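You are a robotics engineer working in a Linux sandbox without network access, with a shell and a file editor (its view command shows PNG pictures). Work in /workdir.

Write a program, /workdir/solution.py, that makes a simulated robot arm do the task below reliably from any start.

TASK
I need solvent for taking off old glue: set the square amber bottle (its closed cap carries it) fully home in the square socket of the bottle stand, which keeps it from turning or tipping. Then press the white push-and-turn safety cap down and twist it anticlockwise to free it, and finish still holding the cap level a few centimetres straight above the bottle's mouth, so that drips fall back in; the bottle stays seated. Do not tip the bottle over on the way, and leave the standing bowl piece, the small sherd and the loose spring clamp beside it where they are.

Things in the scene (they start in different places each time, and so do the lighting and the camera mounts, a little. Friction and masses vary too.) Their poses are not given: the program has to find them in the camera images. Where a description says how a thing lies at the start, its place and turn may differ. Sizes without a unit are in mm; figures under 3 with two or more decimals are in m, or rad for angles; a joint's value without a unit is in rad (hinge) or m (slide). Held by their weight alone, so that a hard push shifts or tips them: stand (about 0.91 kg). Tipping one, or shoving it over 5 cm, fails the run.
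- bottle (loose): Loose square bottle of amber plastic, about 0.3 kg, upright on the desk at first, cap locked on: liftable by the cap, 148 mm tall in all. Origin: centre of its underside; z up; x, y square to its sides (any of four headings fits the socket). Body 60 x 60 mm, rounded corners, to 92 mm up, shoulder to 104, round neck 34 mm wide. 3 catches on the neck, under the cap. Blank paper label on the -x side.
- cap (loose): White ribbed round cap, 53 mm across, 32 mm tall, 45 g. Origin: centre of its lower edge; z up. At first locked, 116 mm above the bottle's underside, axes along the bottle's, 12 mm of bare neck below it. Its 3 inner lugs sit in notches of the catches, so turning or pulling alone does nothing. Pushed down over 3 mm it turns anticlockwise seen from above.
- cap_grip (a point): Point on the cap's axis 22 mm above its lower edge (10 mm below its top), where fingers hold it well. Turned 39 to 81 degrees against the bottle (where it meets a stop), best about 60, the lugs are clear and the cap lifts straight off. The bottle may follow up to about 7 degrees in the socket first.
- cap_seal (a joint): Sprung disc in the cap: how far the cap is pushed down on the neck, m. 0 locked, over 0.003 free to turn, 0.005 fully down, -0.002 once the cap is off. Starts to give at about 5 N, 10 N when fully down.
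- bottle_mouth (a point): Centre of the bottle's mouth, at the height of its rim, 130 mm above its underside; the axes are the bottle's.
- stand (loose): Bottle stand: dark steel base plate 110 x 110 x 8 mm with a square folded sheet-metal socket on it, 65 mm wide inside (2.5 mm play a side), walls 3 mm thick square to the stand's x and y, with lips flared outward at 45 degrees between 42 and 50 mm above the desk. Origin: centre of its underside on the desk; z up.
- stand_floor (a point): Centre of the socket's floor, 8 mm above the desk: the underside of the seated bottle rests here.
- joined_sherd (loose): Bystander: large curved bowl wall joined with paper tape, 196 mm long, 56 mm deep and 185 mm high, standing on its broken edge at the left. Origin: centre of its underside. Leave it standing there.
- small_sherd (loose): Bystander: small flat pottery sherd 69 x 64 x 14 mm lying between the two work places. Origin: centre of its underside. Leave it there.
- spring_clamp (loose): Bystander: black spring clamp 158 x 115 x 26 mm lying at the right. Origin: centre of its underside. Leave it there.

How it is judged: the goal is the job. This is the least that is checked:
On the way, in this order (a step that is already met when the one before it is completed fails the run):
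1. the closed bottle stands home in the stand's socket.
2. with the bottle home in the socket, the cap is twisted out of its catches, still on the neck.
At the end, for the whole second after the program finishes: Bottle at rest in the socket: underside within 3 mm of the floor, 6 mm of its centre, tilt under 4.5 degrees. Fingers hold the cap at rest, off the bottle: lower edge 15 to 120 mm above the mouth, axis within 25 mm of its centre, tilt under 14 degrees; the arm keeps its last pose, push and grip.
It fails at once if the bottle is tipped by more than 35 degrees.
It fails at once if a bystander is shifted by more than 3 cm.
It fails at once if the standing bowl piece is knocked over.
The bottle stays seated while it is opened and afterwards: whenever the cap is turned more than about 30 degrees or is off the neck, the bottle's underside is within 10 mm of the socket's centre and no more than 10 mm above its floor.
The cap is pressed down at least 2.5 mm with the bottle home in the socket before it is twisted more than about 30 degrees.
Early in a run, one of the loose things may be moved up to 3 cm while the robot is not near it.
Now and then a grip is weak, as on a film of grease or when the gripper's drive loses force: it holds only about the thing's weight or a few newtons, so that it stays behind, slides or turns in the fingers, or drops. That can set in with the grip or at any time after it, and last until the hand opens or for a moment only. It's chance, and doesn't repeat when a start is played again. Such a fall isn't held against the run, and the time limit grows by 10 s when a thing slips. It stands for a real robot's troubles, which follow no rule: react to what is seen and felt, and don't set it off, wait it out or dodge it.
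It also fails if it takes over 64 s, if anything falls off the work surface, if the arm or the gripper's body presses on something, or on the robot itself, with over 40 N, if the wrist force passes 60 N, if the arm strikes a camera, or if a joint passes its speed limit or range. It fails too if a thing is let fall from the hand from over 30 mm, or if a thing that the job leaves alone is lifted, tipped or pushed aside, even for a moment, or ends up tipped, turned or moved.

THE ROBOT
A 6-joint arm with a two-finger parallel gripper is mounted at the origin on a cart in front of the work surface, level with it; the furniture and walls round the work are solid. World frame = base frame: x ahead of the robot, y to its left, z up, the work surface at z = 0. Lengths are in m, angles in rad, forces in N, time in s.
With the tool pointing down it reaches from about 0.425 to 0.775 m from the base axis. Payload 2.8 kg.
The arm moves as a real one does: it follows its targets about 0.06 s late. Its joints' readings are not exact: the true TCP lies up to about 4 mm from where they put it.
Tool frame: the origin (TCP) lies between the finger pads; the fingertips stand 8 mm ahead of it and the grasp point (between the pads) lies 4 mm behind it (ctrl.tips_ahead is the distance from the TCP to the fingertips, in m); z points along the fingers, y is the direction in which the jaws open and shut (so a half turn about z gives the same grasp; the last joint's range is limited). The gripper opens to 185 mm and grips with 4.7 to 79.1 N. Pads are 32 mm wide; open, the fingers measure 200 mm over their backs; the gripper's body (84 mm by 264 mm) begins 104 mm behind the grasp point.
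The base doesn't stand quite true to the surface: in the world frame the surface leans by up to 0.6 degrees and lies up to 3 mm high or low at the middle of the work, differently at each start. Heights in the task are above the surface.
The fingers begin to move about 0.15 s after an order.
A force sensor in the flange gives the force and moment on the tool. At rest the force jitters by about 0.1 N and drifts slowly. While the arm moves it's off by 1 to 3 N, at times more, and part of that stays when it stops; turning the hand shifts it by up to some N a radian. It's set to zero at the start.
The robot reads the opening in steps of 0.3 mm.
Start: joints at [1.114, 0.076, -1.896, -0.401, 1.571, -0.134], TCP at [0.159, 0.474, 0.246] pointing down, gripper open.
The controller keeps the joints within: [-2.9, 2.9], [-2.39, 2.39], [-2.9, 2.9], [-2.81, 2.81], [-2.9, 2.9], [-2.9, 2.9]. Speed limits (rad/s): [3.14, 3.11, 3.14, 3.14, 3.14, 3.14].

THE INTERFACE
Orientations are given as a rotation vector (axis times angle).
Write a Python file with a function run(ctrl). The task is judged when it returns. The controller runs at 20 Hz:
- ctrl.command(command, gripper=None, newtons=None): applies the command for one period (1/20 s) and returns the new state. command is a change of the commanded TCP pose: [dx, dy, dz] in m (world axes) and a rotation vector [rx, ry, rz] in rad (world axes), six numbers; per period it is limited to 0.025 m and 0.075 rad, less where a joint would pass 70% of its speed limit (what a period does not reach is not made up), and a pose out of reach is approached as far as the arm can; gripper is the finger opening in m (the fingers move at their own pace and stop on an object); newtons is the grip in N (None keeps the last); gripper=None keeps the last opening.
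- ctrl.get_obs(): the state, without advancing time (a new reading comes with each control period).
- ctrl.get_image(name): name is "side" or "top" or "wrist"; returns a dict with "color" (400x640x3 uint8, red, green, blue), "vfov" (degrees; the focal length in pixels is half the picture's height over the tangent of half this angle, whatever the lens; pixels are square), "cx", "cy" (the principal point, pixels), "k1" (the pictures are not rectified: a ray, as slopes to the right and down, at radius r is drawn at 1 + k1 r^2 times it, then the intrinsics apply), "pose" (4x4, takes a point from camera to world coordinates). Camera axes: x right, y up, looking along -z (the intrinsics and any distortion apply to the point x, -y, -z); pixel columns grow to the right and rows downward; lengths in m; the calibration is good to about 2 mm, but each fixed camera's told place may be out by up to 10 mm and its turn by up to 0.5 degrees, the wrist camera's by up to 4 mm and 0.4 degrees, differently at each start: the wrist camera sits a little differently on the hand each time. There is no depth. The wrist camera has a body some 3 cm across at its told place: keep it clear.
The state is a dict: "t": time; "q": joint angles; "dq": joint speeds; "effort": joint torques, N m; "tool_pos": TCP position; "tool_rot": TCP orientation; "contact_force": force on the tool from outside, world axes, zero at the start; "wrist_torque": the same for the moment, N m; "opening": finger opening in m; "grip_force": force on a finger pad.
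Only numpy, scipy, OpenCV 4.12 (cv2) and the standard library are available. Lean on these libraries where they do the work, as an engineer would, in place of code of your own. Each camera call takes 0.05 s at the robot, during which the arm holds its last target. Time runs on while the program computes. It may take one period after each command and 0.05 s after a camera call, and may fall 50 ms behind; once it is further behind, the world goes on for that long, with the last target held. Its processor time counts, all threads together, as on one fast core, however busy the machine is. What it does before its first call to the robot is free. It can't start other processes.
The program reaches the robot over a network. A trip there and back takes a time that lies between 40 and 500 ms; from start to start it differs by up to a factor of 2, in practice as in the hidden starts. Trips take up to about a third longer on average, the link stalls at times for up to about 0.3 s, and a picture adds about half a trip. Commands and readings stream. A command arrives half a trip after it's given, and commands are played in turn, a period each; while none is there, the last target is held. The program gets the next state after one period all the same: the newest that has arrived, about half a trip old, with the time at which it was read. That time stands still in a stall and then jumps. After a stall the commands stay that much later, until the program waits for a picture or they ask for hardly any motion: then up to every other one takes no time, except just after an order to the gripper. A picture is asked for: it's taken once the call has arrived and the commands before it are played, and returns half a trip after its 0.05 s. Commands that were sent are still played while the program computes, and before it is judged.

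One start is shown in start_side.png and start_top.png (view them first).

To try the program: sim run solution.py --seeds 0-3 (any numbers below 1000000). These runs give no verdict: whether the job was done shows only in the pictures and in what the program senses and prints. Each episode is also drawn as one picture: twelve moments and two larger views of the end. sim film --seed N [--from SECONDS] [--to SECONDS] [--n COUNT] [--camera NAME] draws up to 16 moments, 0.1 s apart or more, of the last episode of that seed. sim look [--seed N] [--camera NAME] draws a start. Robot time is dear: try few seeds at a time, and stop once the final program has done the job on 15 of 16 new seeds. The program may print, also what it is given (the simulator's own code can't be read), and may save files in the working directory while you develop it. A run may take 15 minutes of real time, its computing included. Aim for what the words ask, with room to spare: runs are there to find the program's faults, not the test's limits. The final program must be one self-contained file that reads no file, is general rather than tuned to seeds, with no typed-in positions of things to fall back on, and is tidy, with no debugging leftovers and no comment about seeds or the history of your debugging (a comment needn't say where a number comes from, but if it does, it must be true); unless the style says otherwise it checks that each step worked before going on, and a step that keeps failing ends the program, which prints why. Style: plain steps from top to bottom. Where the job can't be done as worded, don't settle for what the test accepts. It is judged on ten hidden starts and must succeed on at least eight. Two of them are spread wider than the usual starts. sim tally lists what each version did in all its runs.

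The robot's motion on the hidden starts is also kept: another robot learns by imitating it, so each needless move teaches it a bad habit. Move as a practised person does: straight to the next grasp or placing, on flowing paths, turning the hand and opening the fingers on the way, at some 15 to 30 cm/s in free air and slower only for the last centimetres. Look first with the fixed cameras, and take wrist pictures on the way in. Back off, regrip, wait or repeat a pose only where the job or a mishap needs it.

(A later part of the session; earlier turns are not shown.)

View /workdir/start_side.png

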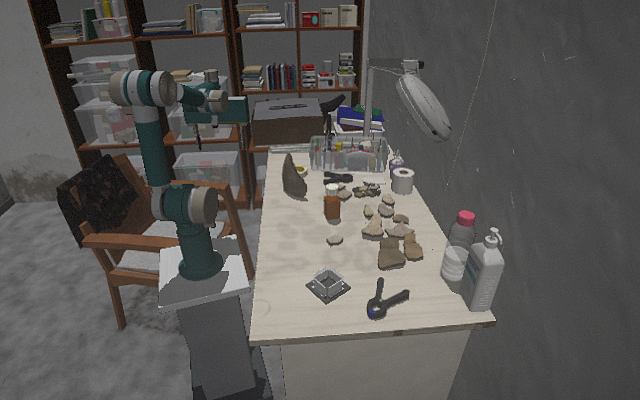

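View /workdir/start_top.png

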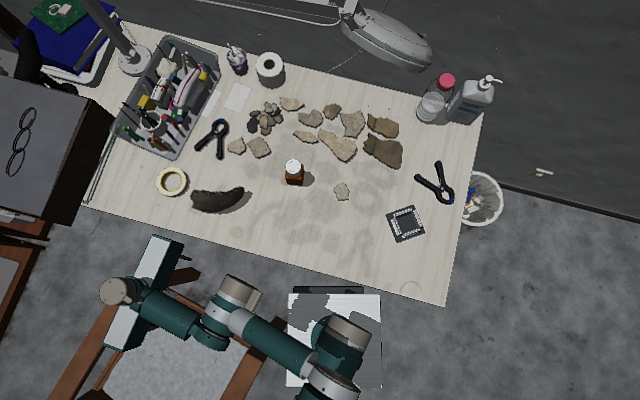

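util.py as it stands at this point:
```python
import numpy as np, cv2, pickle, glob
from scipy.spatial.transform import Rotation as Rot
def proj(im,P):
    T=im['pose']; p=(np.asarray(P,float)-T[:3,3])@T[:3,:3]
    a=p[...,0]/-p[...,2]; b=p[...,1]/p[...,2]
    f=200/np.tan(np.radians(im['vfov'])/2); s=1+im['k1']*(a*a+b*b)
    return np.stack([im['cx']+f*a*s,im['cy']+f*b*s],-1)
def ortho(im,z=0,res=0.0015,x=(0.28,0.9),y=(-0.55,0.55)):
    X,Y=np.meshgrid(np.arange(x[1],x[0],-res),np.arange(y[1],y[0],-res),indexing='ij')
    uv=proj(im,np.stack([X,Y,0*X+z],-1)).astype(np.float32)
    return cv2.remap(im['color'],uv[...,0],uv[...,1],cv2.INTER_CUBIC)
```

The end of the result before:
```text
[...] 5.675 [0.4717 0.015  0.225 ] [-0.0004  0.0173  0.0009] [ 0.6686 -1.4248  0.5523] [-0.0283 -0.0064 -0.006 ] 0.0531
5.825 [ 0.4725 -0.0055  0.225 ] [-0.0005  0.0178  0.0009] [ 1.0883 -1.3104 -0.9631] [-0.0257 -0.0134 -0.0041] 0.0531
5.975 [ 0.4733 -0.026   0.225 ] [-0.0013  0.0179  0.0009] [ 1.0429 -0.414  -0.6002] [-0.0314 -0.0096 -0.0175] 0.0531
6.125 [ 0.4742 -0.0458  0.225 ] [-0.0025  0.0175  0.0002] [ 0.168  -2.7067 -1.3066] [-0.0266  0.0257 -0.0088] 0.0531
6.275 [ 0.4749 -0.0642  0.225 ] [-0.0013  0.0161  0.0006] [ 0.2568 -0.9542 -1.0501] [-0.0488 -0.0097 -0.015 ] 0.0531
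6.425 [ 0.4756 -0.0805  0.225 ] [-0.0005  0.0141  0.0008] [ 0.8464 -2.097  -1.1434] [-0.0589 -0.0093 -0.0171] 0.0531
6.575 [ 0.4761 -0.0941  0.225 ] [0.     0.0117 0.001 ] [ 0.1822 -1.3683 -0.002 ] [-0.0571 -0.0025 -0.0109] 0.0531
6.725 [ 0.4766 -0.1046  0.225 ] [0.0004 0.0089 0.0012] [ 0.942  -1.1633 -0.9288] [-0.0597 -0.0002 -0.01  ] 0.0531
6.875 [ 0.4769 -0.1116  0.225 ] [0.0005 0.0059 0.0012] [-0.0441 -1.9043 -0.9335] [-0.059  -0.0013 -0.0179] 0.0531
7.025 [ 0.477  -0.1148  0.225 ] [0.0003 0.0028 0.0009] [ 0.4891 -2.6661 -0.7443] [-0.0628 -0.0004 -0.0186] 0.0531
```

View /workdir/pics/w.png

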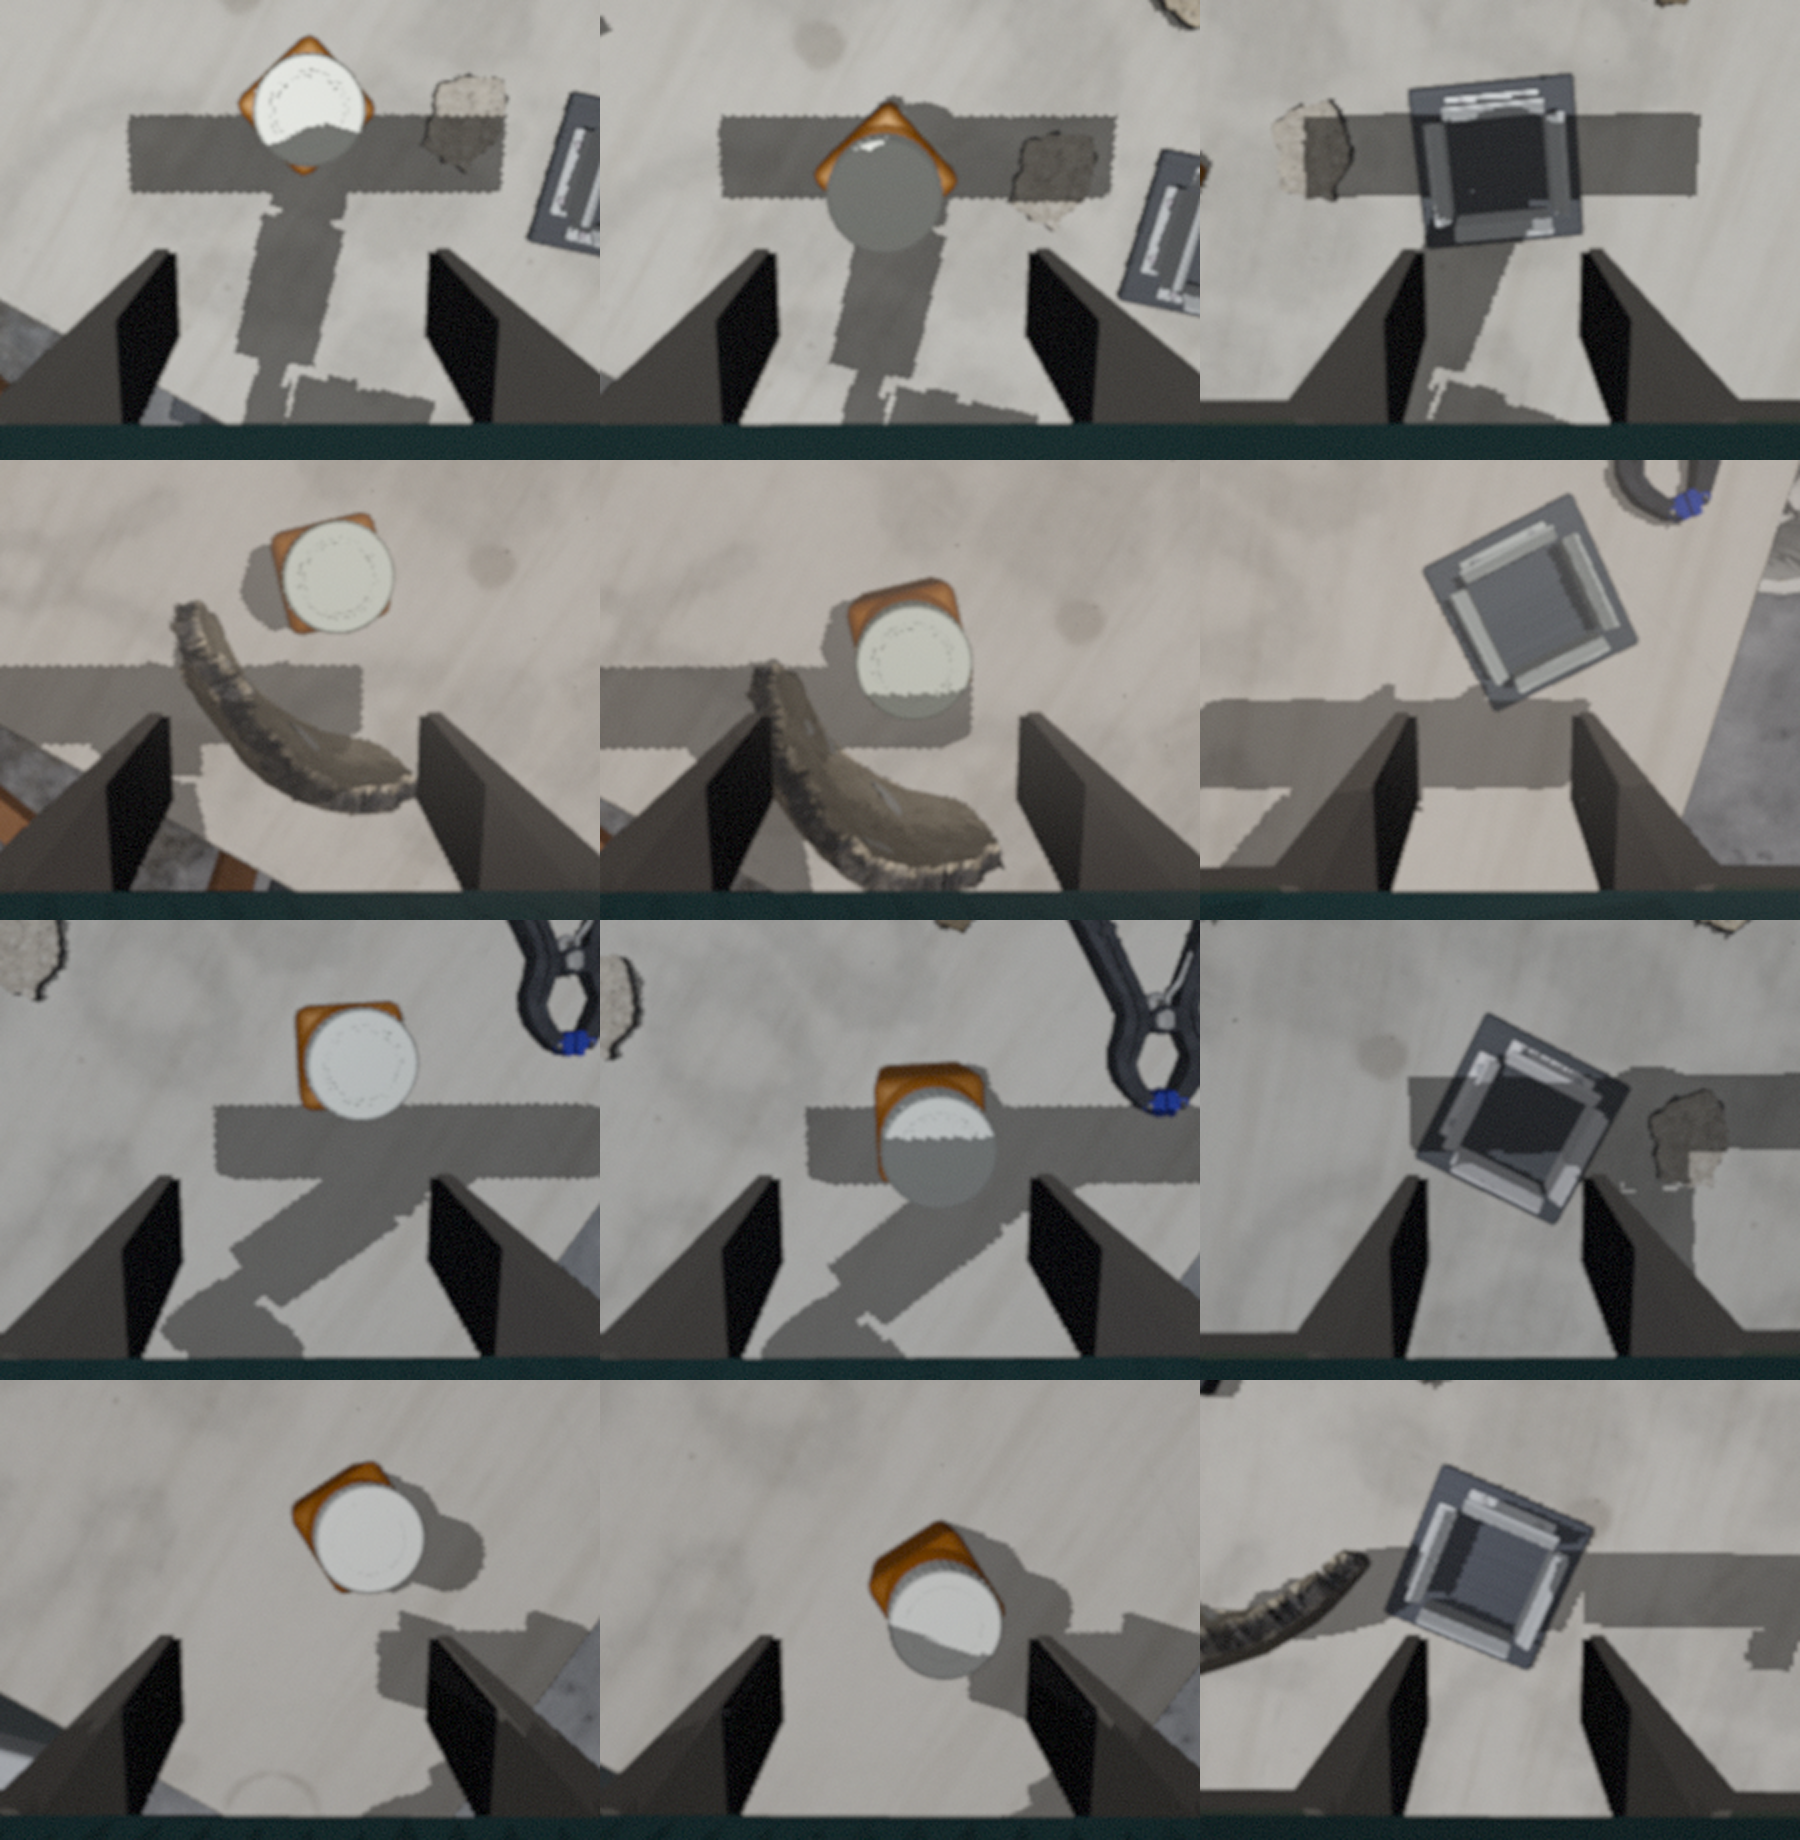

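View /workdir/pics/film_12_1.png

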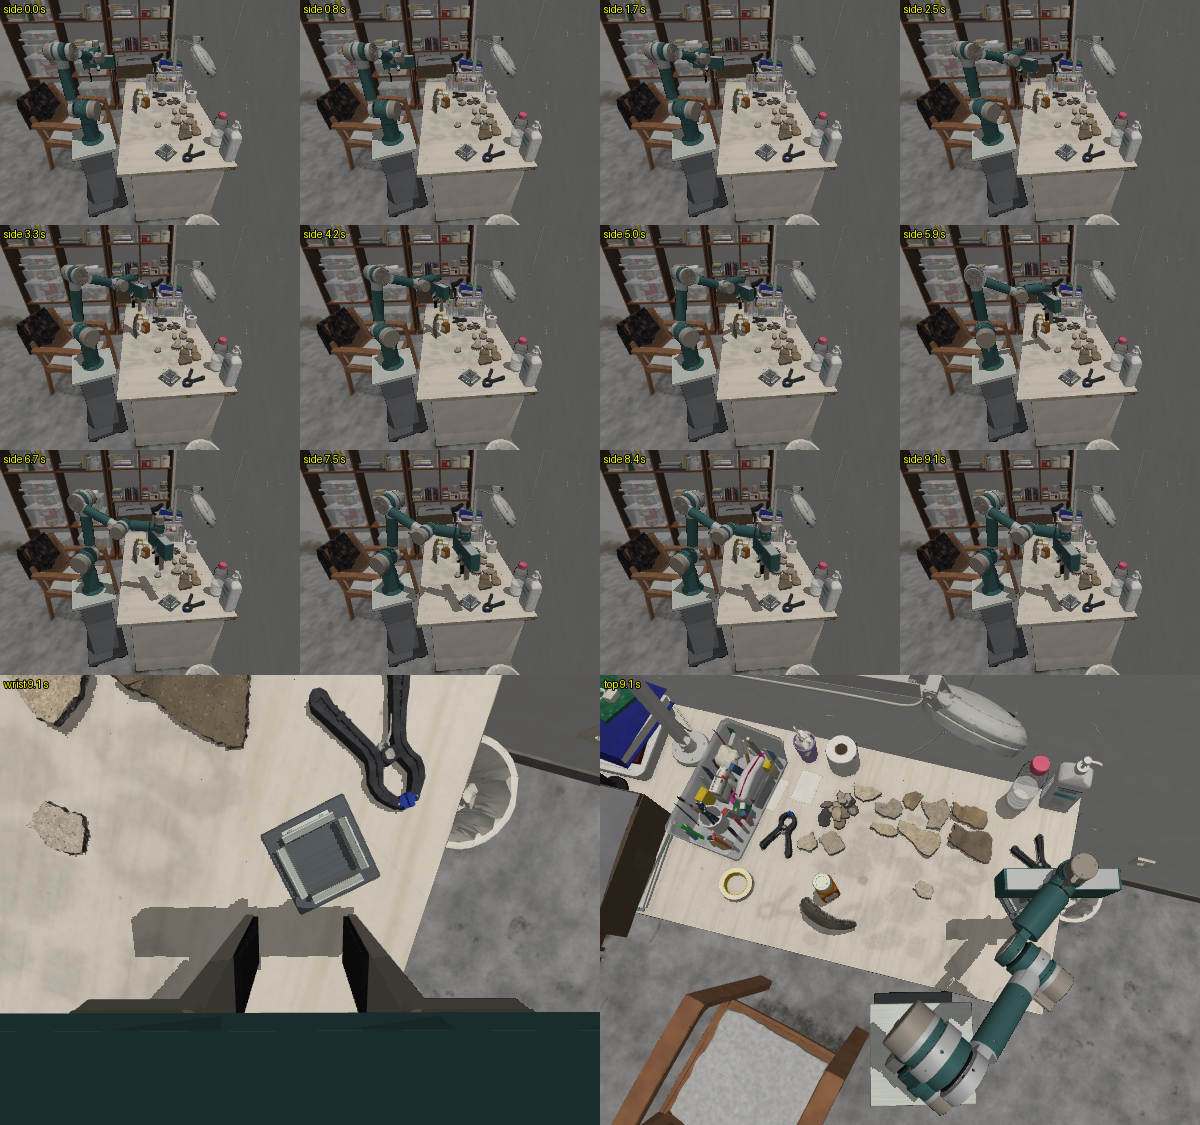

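```bash
cd /workdir; python3 - <<'E'
from util import *
Q=[pickle.load(open(f,'rb')) for f in sorted(glob.glob('data/q*.pkl'))]
rows=[];S=6
for ims,log in Q[:3]:
    im=[i for i in ims if i['tag']=='b0b'][0]
    R=Rot.from_rotvec(im['obs']['tool_rot']).as_matrix();p=im['obs']['tool_pos'];o=im['obs']['opening']/2
    a=cv2.resize((255*(im['color'][200:315,200:460]/255.)**.6).astype(np.uint8),None,fx=S,fy=S,interpolation=cv2.INTER_CUBIC)
    for s in(-1,1):
      for x in(-.016,.016):
        for z in(.008,-.016,-.04):
            uv=(proj(im,p+R@[x,s*o,z])-[200,200]+.5)*S
            cv2.circle(a,tuple(int(v) for v in uv),3,(255,0,0),-1)
    rows.append(a)
cv2.imwrite('pics/w.png',np.vstack(rows)[...,::-1])
rows=[]
for ims,log in Q:
    r=[]
    for t in('b1','s1b'):
        im=[i for i in ims if i['tag']==t][0]
        r.append(cv2.resize(im['color'][100:225,265:405],None,fx=4,fy=4,interpolation=cv2.INTER_CUBIC))
    rows.append(np.vstack(r))
cv2.imwrite('pics/o.png',np.hstack(rows)[...,::-1])
E
```

View /workdir/pics/w.png

View /workdir/pics/o.png

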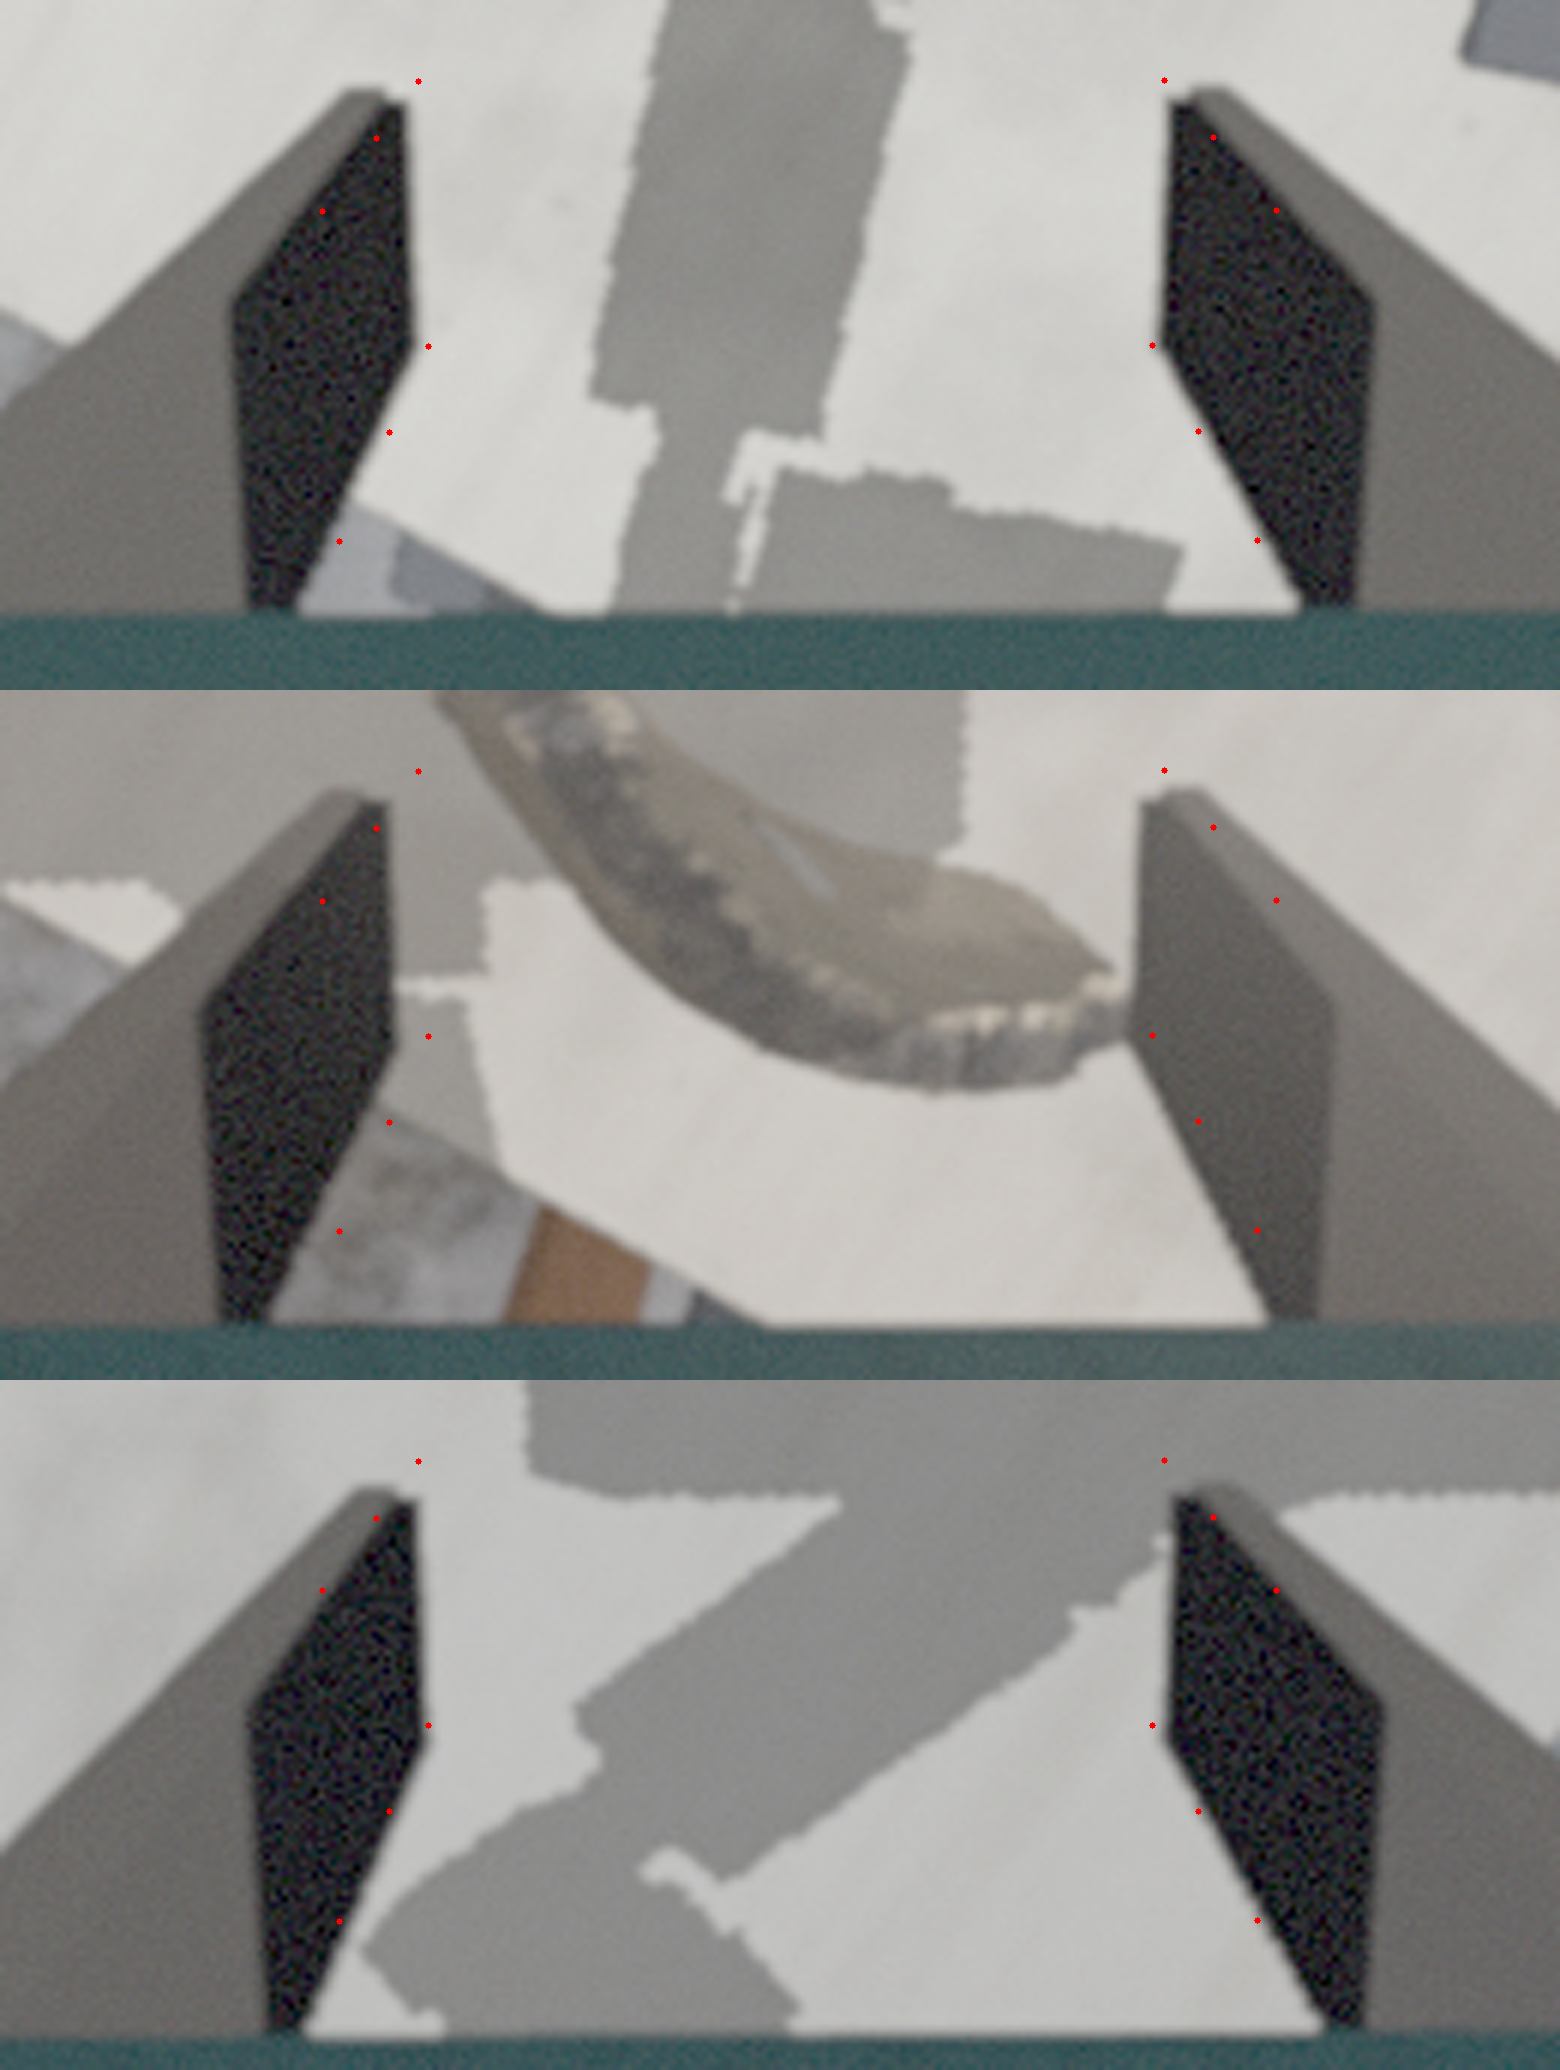

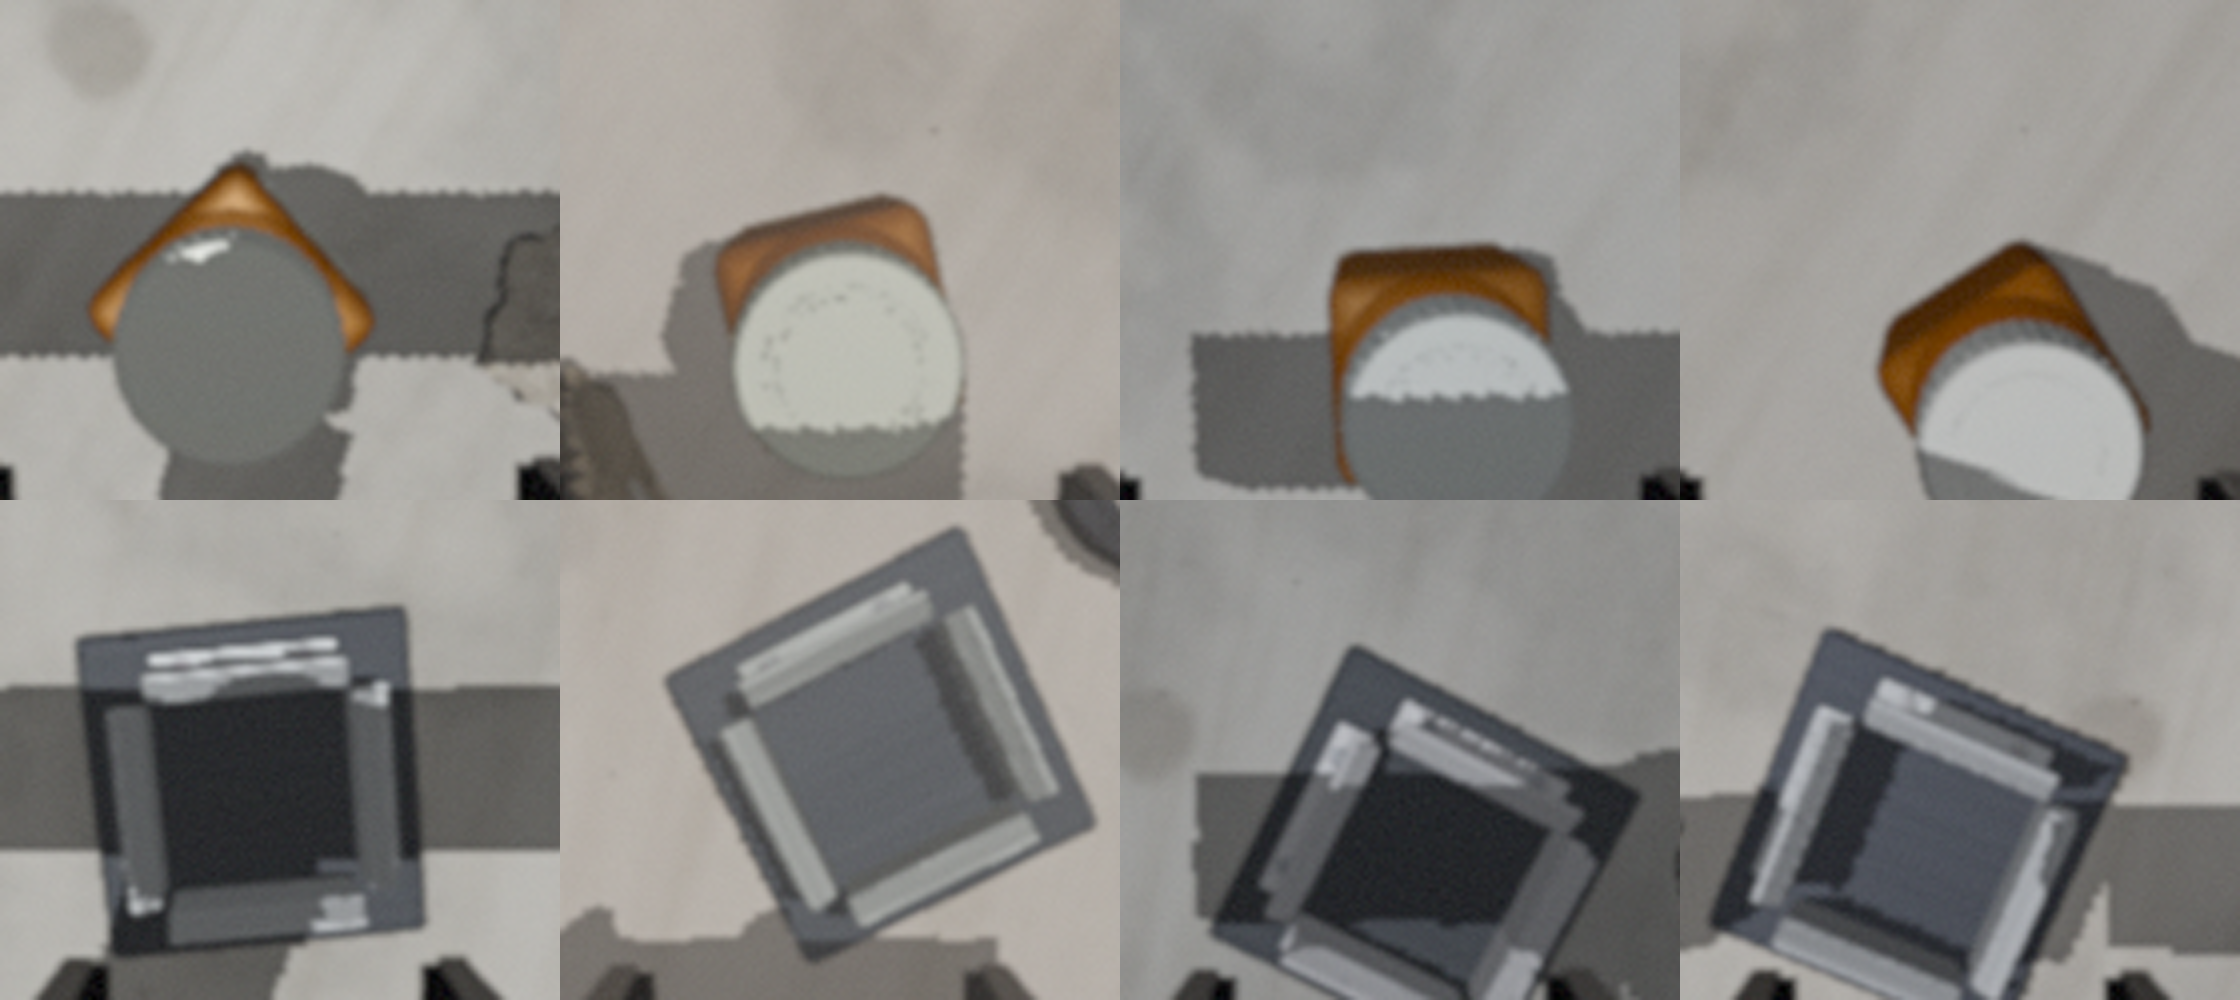

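```bash
cd /workdir; cat > part_vision.py <<'E'
"""Seat the amber bottle in its stand, then press, twist and lift off its safety cap.

The fixed top camera gives rough places. The wrist camera, calibrated on the finger pads,
gives fine ones. The hand holds the cap throughout and regrips only after a slip.
"""
import cv2
import numpy as np
from scipy.ndimage import gaussian_filter1d
from scipy.optimize import least_squares
from scipy.spatial import cKDTree
from scipy.spatial.transform import Rotation

cv2.setNumThreads(1)

# Sizes of the things, m.
CAP_RADIUS, CAP_EDGE, CAP_TOP = 0.0265, 0.116, 0.148
MOUTH, BODY_TOP, BODY_HALF = 0.130, 0.092, 0.030
PLATE_HALF, FLOOR, LIPS = 0.055, 0.008, 0.050
GRIP = 0.134                      # TCP above the bottle's underside when it holds the cap

UP = np.array([0.0, 0.0, 1.0])


class StepFailed(Exception):
    """A step did not work; the message says why."""


# ---------------------------------------------------------------- geometry

def frame(position, rotation):
    pose = np.eye(4)
    pose[:3, :3], pose[:3, 3] = rotation.as_matrix(), position
    return pose


def upright(position, yaw):
    return frame(position, Rotation.from_rotvec(yaw * UP))


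def apply(pose, points):
    return points @ pose[:3, :3].T + pose[:3, 3]


def yaw_of(pose):
    return np.arctan2(pose[1, 0], pose[0, 0])


def tilt_of(pose):
    return np.arccos(min(1.0, abs(pose[2, 2])))


def quarter_turn(angle):
    """The smallest turn that does the same to a square."""
    return (angle + np.pi / 4) % (np.pi / 2) - np.pi / 4


def ring(radius, heights, half=0.0, count=48):
    """Corners of a round prism or, with half given, a square one with rounded corners."""
    angles = (np.arange(count) + 0.5) * 2 * np.pi / count
    out = np.c_[np.cos(angles), np.sin(angles)]
    xy = radius * out + max(half - radius, 0.0) * np.sign(out)
    return np.vstack([np.c_[xy, np.full(count, z)] for z in heights])


def box(xs, ys, zs):
    return np.array([[x, y, z] for x in xs for y in ys for z in zs])


CAP = ring(CAP_RADIUS, [CAP_EDGE, CAP_TOP - 0.0005])
BODY = ring(0.006, [0.001, BODY_TOP], BODY_HALF, 16)
PLATE = ring(0.001, [0.0, FLOOR], PLATE_HALF, 4)


def pads(opening):
    gap = opening / 2 + PAD_GAP
    return [box([-PAD_W, PAD_W], [s * gap, s * (gap + PAD_T)], [PAD_BACK, 0.008]) for s in (-1, 1)]
PAD_GAP,PAD_W,PAD_T,PAD_BACK=.0005,.015,.002,-.05


def hand_shapes(opening):
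    """The two fingers and the gripper's body in the tool frame."""
    gap = opening / 2
    fingers = [np.vstack([box([-0.017, 0.017], [s * gap, s * (gap + 0.008)], [0.009]),
                          box([-0.018, 0.018], [s * gap, s * (gap + 0.024)], [-0.108])])
               for s in (-1, 1)]
    return fingers + [box([-0.044, 0.044], [-0.132, 0.132], [-0.106, -0.120])]


# ---------------------------------------------------------------- vision

class Picture:
    """A camera picture, its projection and the maps in which things stand out."""

    def __init__(self, raw, correction=np.eye(4)):
        self.pose = np.asarray(raw["pose"]) @ correction
        self.focal = raw["color"].shape[0] / 2 / np.tan(np.radians(raw["vfov"]) / 2)
        self.centre, self.k1 = np.array([raw["cx"], raw["cy"]]), raw["k1"]
        colour = raw["color"].astype(np.float32) + 8
        desk = np.median(colour[100:260:6, 180:480:6].reshape(-1, 3), axis=0)
        self.shade = cv2.log(colour / desk)
        red, green, blue = cv2.split(self.shade)
        self.dark = -green
        self.amber = np.clip(2 * red - green - blue - 0.15, 0.0, 1.2)
        self.steel = np.clip(2.0 * (blue - red), -0.1, 0.6) - green
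        self.tool = None
        self.hand = []

    def project(self, points):
        local = (points - self.pose[:3, 3]) @ self.pose[:3, :3]
        slopes = local[..., :2] / local[..., 2:] * [-1, 1]
        lens = 1 + self.k1 * (slopes ** 2).sum(-1, keepdims=True)
        return self.centre + self.focal * slopes * lens

    def shifted(self, point, pixels):
        """The point at the same height that is drawn so many pixels away."""
        target = self.project(point) + pixels
        for _ in range(3):
            here = self.project(point)
            slope = (self.project(point + 1e-3 * np.eye(3)[:2]) - here).T / 1e-3
            point = point + np.r_[np.linalg.solve(slope, target - here), 0.0]
        return point

    def mask(self, shapes, grow=0):
        """Pixels covered by convex shapes given in the world frame."""
        mask = np.zeros(self.dark.shape, np.uint8)
        for shape in shapes:
            hull = cv2.convexHull(np.round(self.project(shape)).astype(np.int32))
            cv2.fillConvexPoly(mask, hull, 1)
        return cv2.dilate(mask, np.ones((2 * grow + 1,) * 2, np.uint8))

    def outline(self, shape, pose, hidden, spacing=3.0):
        """Visible points of a convex shape's outline: own frame, pixels, outward normals."""
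        corners = self.project(apply(pose, shape))
        order = cv2.convexHull(corners.astype(np.float32), returnPoints=False).ravel()
        order = np.r_[order, order[0]]
        sides = np.diff(corners[order], axis=0)
        lengths = np.linalg.norm(sides, axis=1) + 1e-9
        ends = np.r_[0.0, np.cumsum(lengths)]
        along = np.arange(spacing / 2, ends[-1], spacing)
        points = np.column_stack([np.interp(along, ends, c) for c in shape[order].T])
        normals = (sides[:, ::-1] * [1, -1] / lengths[:, None])[np.searchsorted(ends, along) - 1]
        pixels = self.project(apply(pose, points))
        seen = sample(1 - self.mask(hidden, grow=3), pixels[None])[0] > 0
        return points[seen], pixels[seen], normals[seen]


def sample(image, pixels):
    return cv2.remap(image, pixels.astype(np.float32), None, cv2.INTER_LINEAR)


def find_edges(image, pixels, normals, reach):
    """Offset and strength of the edge along each normal.

    In a one-channel map the edge must fall outwards; in a colour map any change counts.
    """
    steps = np.arange(-reach - 2, reach + 2.01, 0.5)
    lines = pixels[:, None] + steps[:, None] * normals[:, None]
    aside = normals[:, None, ::-1] * [1, -1]
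    profiles = sum(sample(image, lines + k * aside) for k in (-1, 0, 1)) / 3
    slope = -2 * gaussian_filter1d(profiles, 1.3, axis=1, order=1)
    slope = np.linalg.norm(slope, axis=2) if slope.ndim == 3 else slope
    peak = (slope[:, 1:-1] >= slope[:, :-2]) & (slope[:, 1:-1] > slope[:, 2:])
    rating = peak * np.sqrt(slope[:, 1:-1].clip(0)) * np.exp(-(steps[1:-1] / reach) ** 2)
    best, rows = rating.argmax(axis=1) + 1, np.arange(len(pixels))
    before, top, after = (slope[rows, best + k] for k in (-1, 0, 1))
    offset = steps[best] + 0.25 * (after - before) / np.maximum(2 * top - before - after, 1e-6)
    return offset, np.where(rating.max(axis=1) > 0, top, 0.0)


def fit(picture, pose, parts, spread, reaches=(7, 4, 2.5, 2)):
    """Fit a thing's outlines to the picture; return its pose and the share of them that agree.

    parts(pose) lists (shape, map, shapes hiding it). spread is how far the first pose may be
    out: three shifts and three turns, in its own frame.
    """
    def moved(change):
        return pose @ frame(change[:3] * spread[:3], Rotation.from_rotvec(change[3:] * spread[3:]))

    def misses(change):
        return ((picture.project(apply(moved(change), points)) - pixels) * normals).sum(1) - offsets

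    change, spread = np.zeros(6), np.asarray(spread)
    for reach in reaches:
        found = []
        for shape, image, hidden in parts(moved(change)):
            edge = picture.outline(shape, moved(change), hidden)
            if len(edge[0]):
                found.append(edge + find_edges(image, edge[1], edge[2], reach))
        if not found:
            return pose, 0.0
        points, pixels, normals, offsets, strengths = map(np.concatenate, zip(*found))
        weights = np.clip(strengths / 0.08, 0.0, 1.0)
        change = least_squares(lambda c: np.r_[weights * misses(c), 0.5 * c], change,
                               loss="cauchy", f_scale=reach / 4, max_nfev=6).x
    return moved(change), np.mean((abs(misses(change)) < 1.2) & (strengths > 0.02))


def search(picture, image, position, yaws, paint, reach, valid=None):
    """Slide a painted thing over a map, for each yaw; return the best pose and its score."""
    middle = position + 0.05 * UP
    u, v = np.round(picture.project(middle))
    scale = picture.focal / np.linalg.norm(middle - picture.pose[:3, 3])
    half, far = int(0.095 * scale), int(reach * scale)

    def window(source, size):
        columns, rows = np.meshgrid(*[np.arange(-size, size + 1)] * 2)
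        return sample(source, np.dstack([columns + u, rows + v]))

    scene = window(image, half + far)
    best = (-np.inf, 0.0, np.zeros(2))
    for yaw in yaws:
        scores = cv2.matchTemplate(scene, window(paint(upright(position, yaw)), half), cv2.TM_CCORR)
        _, score, _, place = cv2.minMaxLoc(scores)
        if score > best[0]:
            best = (score, yaw, np.array(place) - far)
    return upright(picture.shifted(middle, best[2]) - 0.05 * UP, best[1])


def search_bottle(picture, position, reach):
    """Rough pose of the upright bottle, from its amber body less what the cap hides."""
    def paint(pose):
        body = picture.mask([apply(pose, BODY)]) > picture.mask([apply(pose, CAP)] + picture.hand)
        return body.astype(np.float32)

    amber = np.minimum(picture.amber, 0.5) - 0.22
    for span, step in ((reach, 22.5), (0.015, 10.0)):
        pose = search(picture, amber, position, np.radians(np.arange(0, 90, step)), paint, span)
        position = pose[:3, 3]
    return pose


def fit_bottle(picture, pose, spread):
    def parts(at):
        return [(BODY, picture.amber, picture.hand + [apply(at, CAP)]),
                (CAP, picture.shade, picture.hand)]
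    return fit(picture, pose, parts, spread)


def fit_stand(picture, pose, hidden):
    """Pose of the stand from its plate's outline, within some centimetres of the given one."""
    def paint(at):
        _, pixels, normals = picture.outline(PLATE, at, [], spacing=1.0)
        canvas = np.zeros(picture.dark.shape + (2,), np.float32)
        columns, rows = np.round(pixels).astype(int).T
        canvas[rows, columns] = -normals
        return canvas

    smooth = cv2.GaussianBlur(picture.steel, (0, 0), 1.5)
    slope = np.dstack([cv2.Sobel(smooth, -1, 1, 0), cv2.Sobel(smooth, -1, 0, 1)])
    size = np.hypot(slope[..., 0], slope[..., 1]) + 0.5
    slope *= ((1 - picture.mask(hidden, grow=5)) / size)[..., None]
    yaws = yaw_of(pose) + np.radians(np.arange(-16, 17, 4))
    pose = search(picture, slope, pose[:3, 3], yaws, paint, 0.055)
    return fit(picture, pose, lambda _: [(PLATE, picture.steel, hidden)],
               [0.01, 0.01, 0.004, 0.003, 0.003, 0.1], reaches=(4, 2.5, 2))


def fit_hand(picture, tool, opening):
    """Where the finger pads appear to be, given where they are."""
    body = [apply(tool, hand_shapes(opening)[2] + [0.004, 0.0, 0.0])]
    return fit(picture, tool, lambda _: [(pad, picture.dark, body) for pad in pads(opening)],
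               [0.003] * 3 + [0.004] * 3, reaches=(10, 6, 3, 2))
E
cat > t1.py <<'E'
import part_vision as V, pickle, glob, time
from part_vision import *
np.set_printoptions(precision=2,suppress=True,linewidth=170)
D=[pickle.load(open(f,'rb')) for f in sorted(glob.glob('data/p*.pkl'))]
Q=[pickle.load(open(f,'rb')) for f in sorted(glob.glob('data/q*.pkl'))]
def tool(o): return frame(o['tool_pos'],Rotation.from_rotvec(o['tool_rot']))
mount=np.linalg.inv(tool(D[0]['obs']))@D[0]['wrist']['pose']
def go(im,op,pr=True):
    p=Picture(im);T=p.pose@np.linalg.inv(mount);t=time.time();F,q=fit_hand(p,T,op);d=np.linalg.inv(T)@F
    r=np.r_[d[:3,3]*1e3,np.degrees(Rotation.from_matrix(d[:3,:3]).as_rotvec()),q]
    if pr:print(round(op,3),r,round(time.time()-t,3))
    return r
if __name__=='__main__':
  for g,w,t,b in [(.0005,.015,.002,-.05),(.0005,.015,.002,-.053),(0,.015,.002,-.053),(.001,.015,.002,-.053),(.0005,.0145,.002,-.053),(.0005,.0155,.002,-.053),(.0005,.015,.001,-.053),(.0005,.015,.002,-.056)]:
    V.PAD_GAP,V.PAD_W,V.PAD_T,V.PAD_BACK=g,w,t,b
    A=np.array([go(d['wrist'],d['obs']['opening'],0) for d in D])
    B=np.array([[go(im,im['obs']['opening'],0) for im in ims if im['tag'] in('w0','b1','s1b')] for ims,_ in Q])
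    print(g,w,t,b,A.mean(0),(B[:,1]-B[:,0]).mean(0),(B[:,2]-B[:,0]).mean(0))
  V.PAD_GAP,V.PAD_W,V.PAD_T,V.PAD_BACK=.0005,.015,.002,-.053
  for d in D: go(d['wrist'],d['obs']['opening'])
  for ims,_ in Q:
    print()
    for im in ims:
        if im['name']=='wrist': go(im,im['obs']['opening'])
E
python3 t1.py
```

```text
0.0005 0.015 0.002 -0.05 [ 0.  0.  0.  0. -0. -0.  0.] [-0.  0.  0.  0.  0. -0.  0.] [-0.  0.  0. -0. -0. -0.  0.]
0.0005 0.015 0.002 -0.053 [ 0.  0.  0.  0. -0. -0.  0.] [-0.  0.  0.  0.  0. -0.  0.] [-0.  0.  0. -0. -0. -0.  0.]
0 0.015 0.002 -0.053 [ 0.  0.  0.  0. -0. -0.  0.] [-0.  0.  0.  0.  0. -0.  0.] [-0.  0.  0. -0. -0. -0.  0.]
0.001 0.015 0.002 -0.053 [ 0.  0.  0.  0. -0. -0.  0.] [-0.  0.  0.  0.  0. -0.  0.] [-0.  0.  0. -0. -0. -0.  0.]
0.0005 0.0145 0.002 -0.053 [ 0.  0.  0.  0. -0. -0.  0.] [-0.  0.  0.  0.  0. -0.  0.] [-0.  0.  0. -0. -0. -0.  0.]
0.0005 0.0155 0.002 -0.053 [ 0.  0.  0.  0. -0. -0.  0.] [-0.  0.  0.  0.  0. -0.  0.] [-0.  0.  0. -0. -0. -0.  0.]
0.0005 0.015 0.001 -0.053 [ 0.  0.  0.  0. -0. -0.  0.] [-0.  0.  0.  0.  0. -0.  0.] [-0.  0.  0. -0. -0. -0.  0.]
0.0005 0.015 0.002 -0.056 [ 0.  0.  0.  0. -0. -0.  0.] [-0.  0.  0.  0.  0. -0.  0.] [-0.  0.  0. -0. -0. -0.  0.]
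0.185 [ 0. -0.  0.  0.  0. -0.  0.] 0.001
0.185 [ 0.  0. -0.  0. -0.  0.  0.] 0.002
0.185 [ 0.  0.  0.  0. -0.  0.  0.] 0.001
0.185 [ 0. -0.  0. -0.  0.  0.  0.] 0.001
0.185 [ 0. -0.  0. -0. -0. -0.  0.] 0.001
0.185 [ 0.  0.  0.  0.  0. -0.  0.] 0.001
0.185 [ 0. -0.  0. -0.  0.  0.  0.] 0.001
0.185 [ 0.  0.  0. -0. -0.  0.  0.] 0.001

0.185 [ 0.  0.  0.  0. -0.  0.  0.] 0.001
0.085 [ 0. -0.  0. -0. -0. -0.  0.] 0.001
0.085 [-0.  0.  0.  0.  0.  0.  0.] 0.001
0.085 [-0.  0.  0.  0.  0.  0.  0.] 0.002
0.053 [-0.  0.  0.  0. -0.  0.  0.] 0.002
0.053 [ 0. -0.  0. -0.  0.  0.  0.] 0.003

0.185 [ 0. -0.  0. -0.  0.  0.  0.] 0.002
0.085 [ 0.  0. -0.  0. -0.  0.  0.] 0.001
0.085 [-0.  0.  0. -0.  0. -0.  0.] 0.001
0.085 [-0.  0.  0.  0.  0. -0.  0.] 0.002
0.053 [ 0.  0.  0.  0. -0. -0.  0.] 0.002
0.053 [ 0.  0.  0. -0. -0. -0.  0.] 0.001

0.185 [ 0.  0. -0.  0. -0.  0.  0.] 0.001
0.085 [-0. -0.  0. -0.  0.  0.  0.] 0.001
0.085 [ 0. -0.  0. -0.  0. -0.  0.] 0.001
0.085 [ 0.  0.  0.  0.  0. -0.  0.] 0.001
0.053 [ 0.  0.  0. -0.  0.  0.  0.] 0.001
0.053 [-0.  0. -0.  0. -0.  0.  0.] 0.001

0.185 [ 0. -0.  0.  0.  0. -0.  0.] 0.001
0.085 [-0. -0.  0.  0.  0.  0.  0.] 0.001
0.085 [ 0.  0.  0.  0. -0. -0.  0.] 0.001
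0.085 [-0.  0.  0.  0.  0. -0.  0.] 0.001
0.053 [ 0.  0.  0. -0. -0.  0.  0.] 0.001
0.053 [ 0.  0.  0.  0. -0. -0.  0.] 0.001
```

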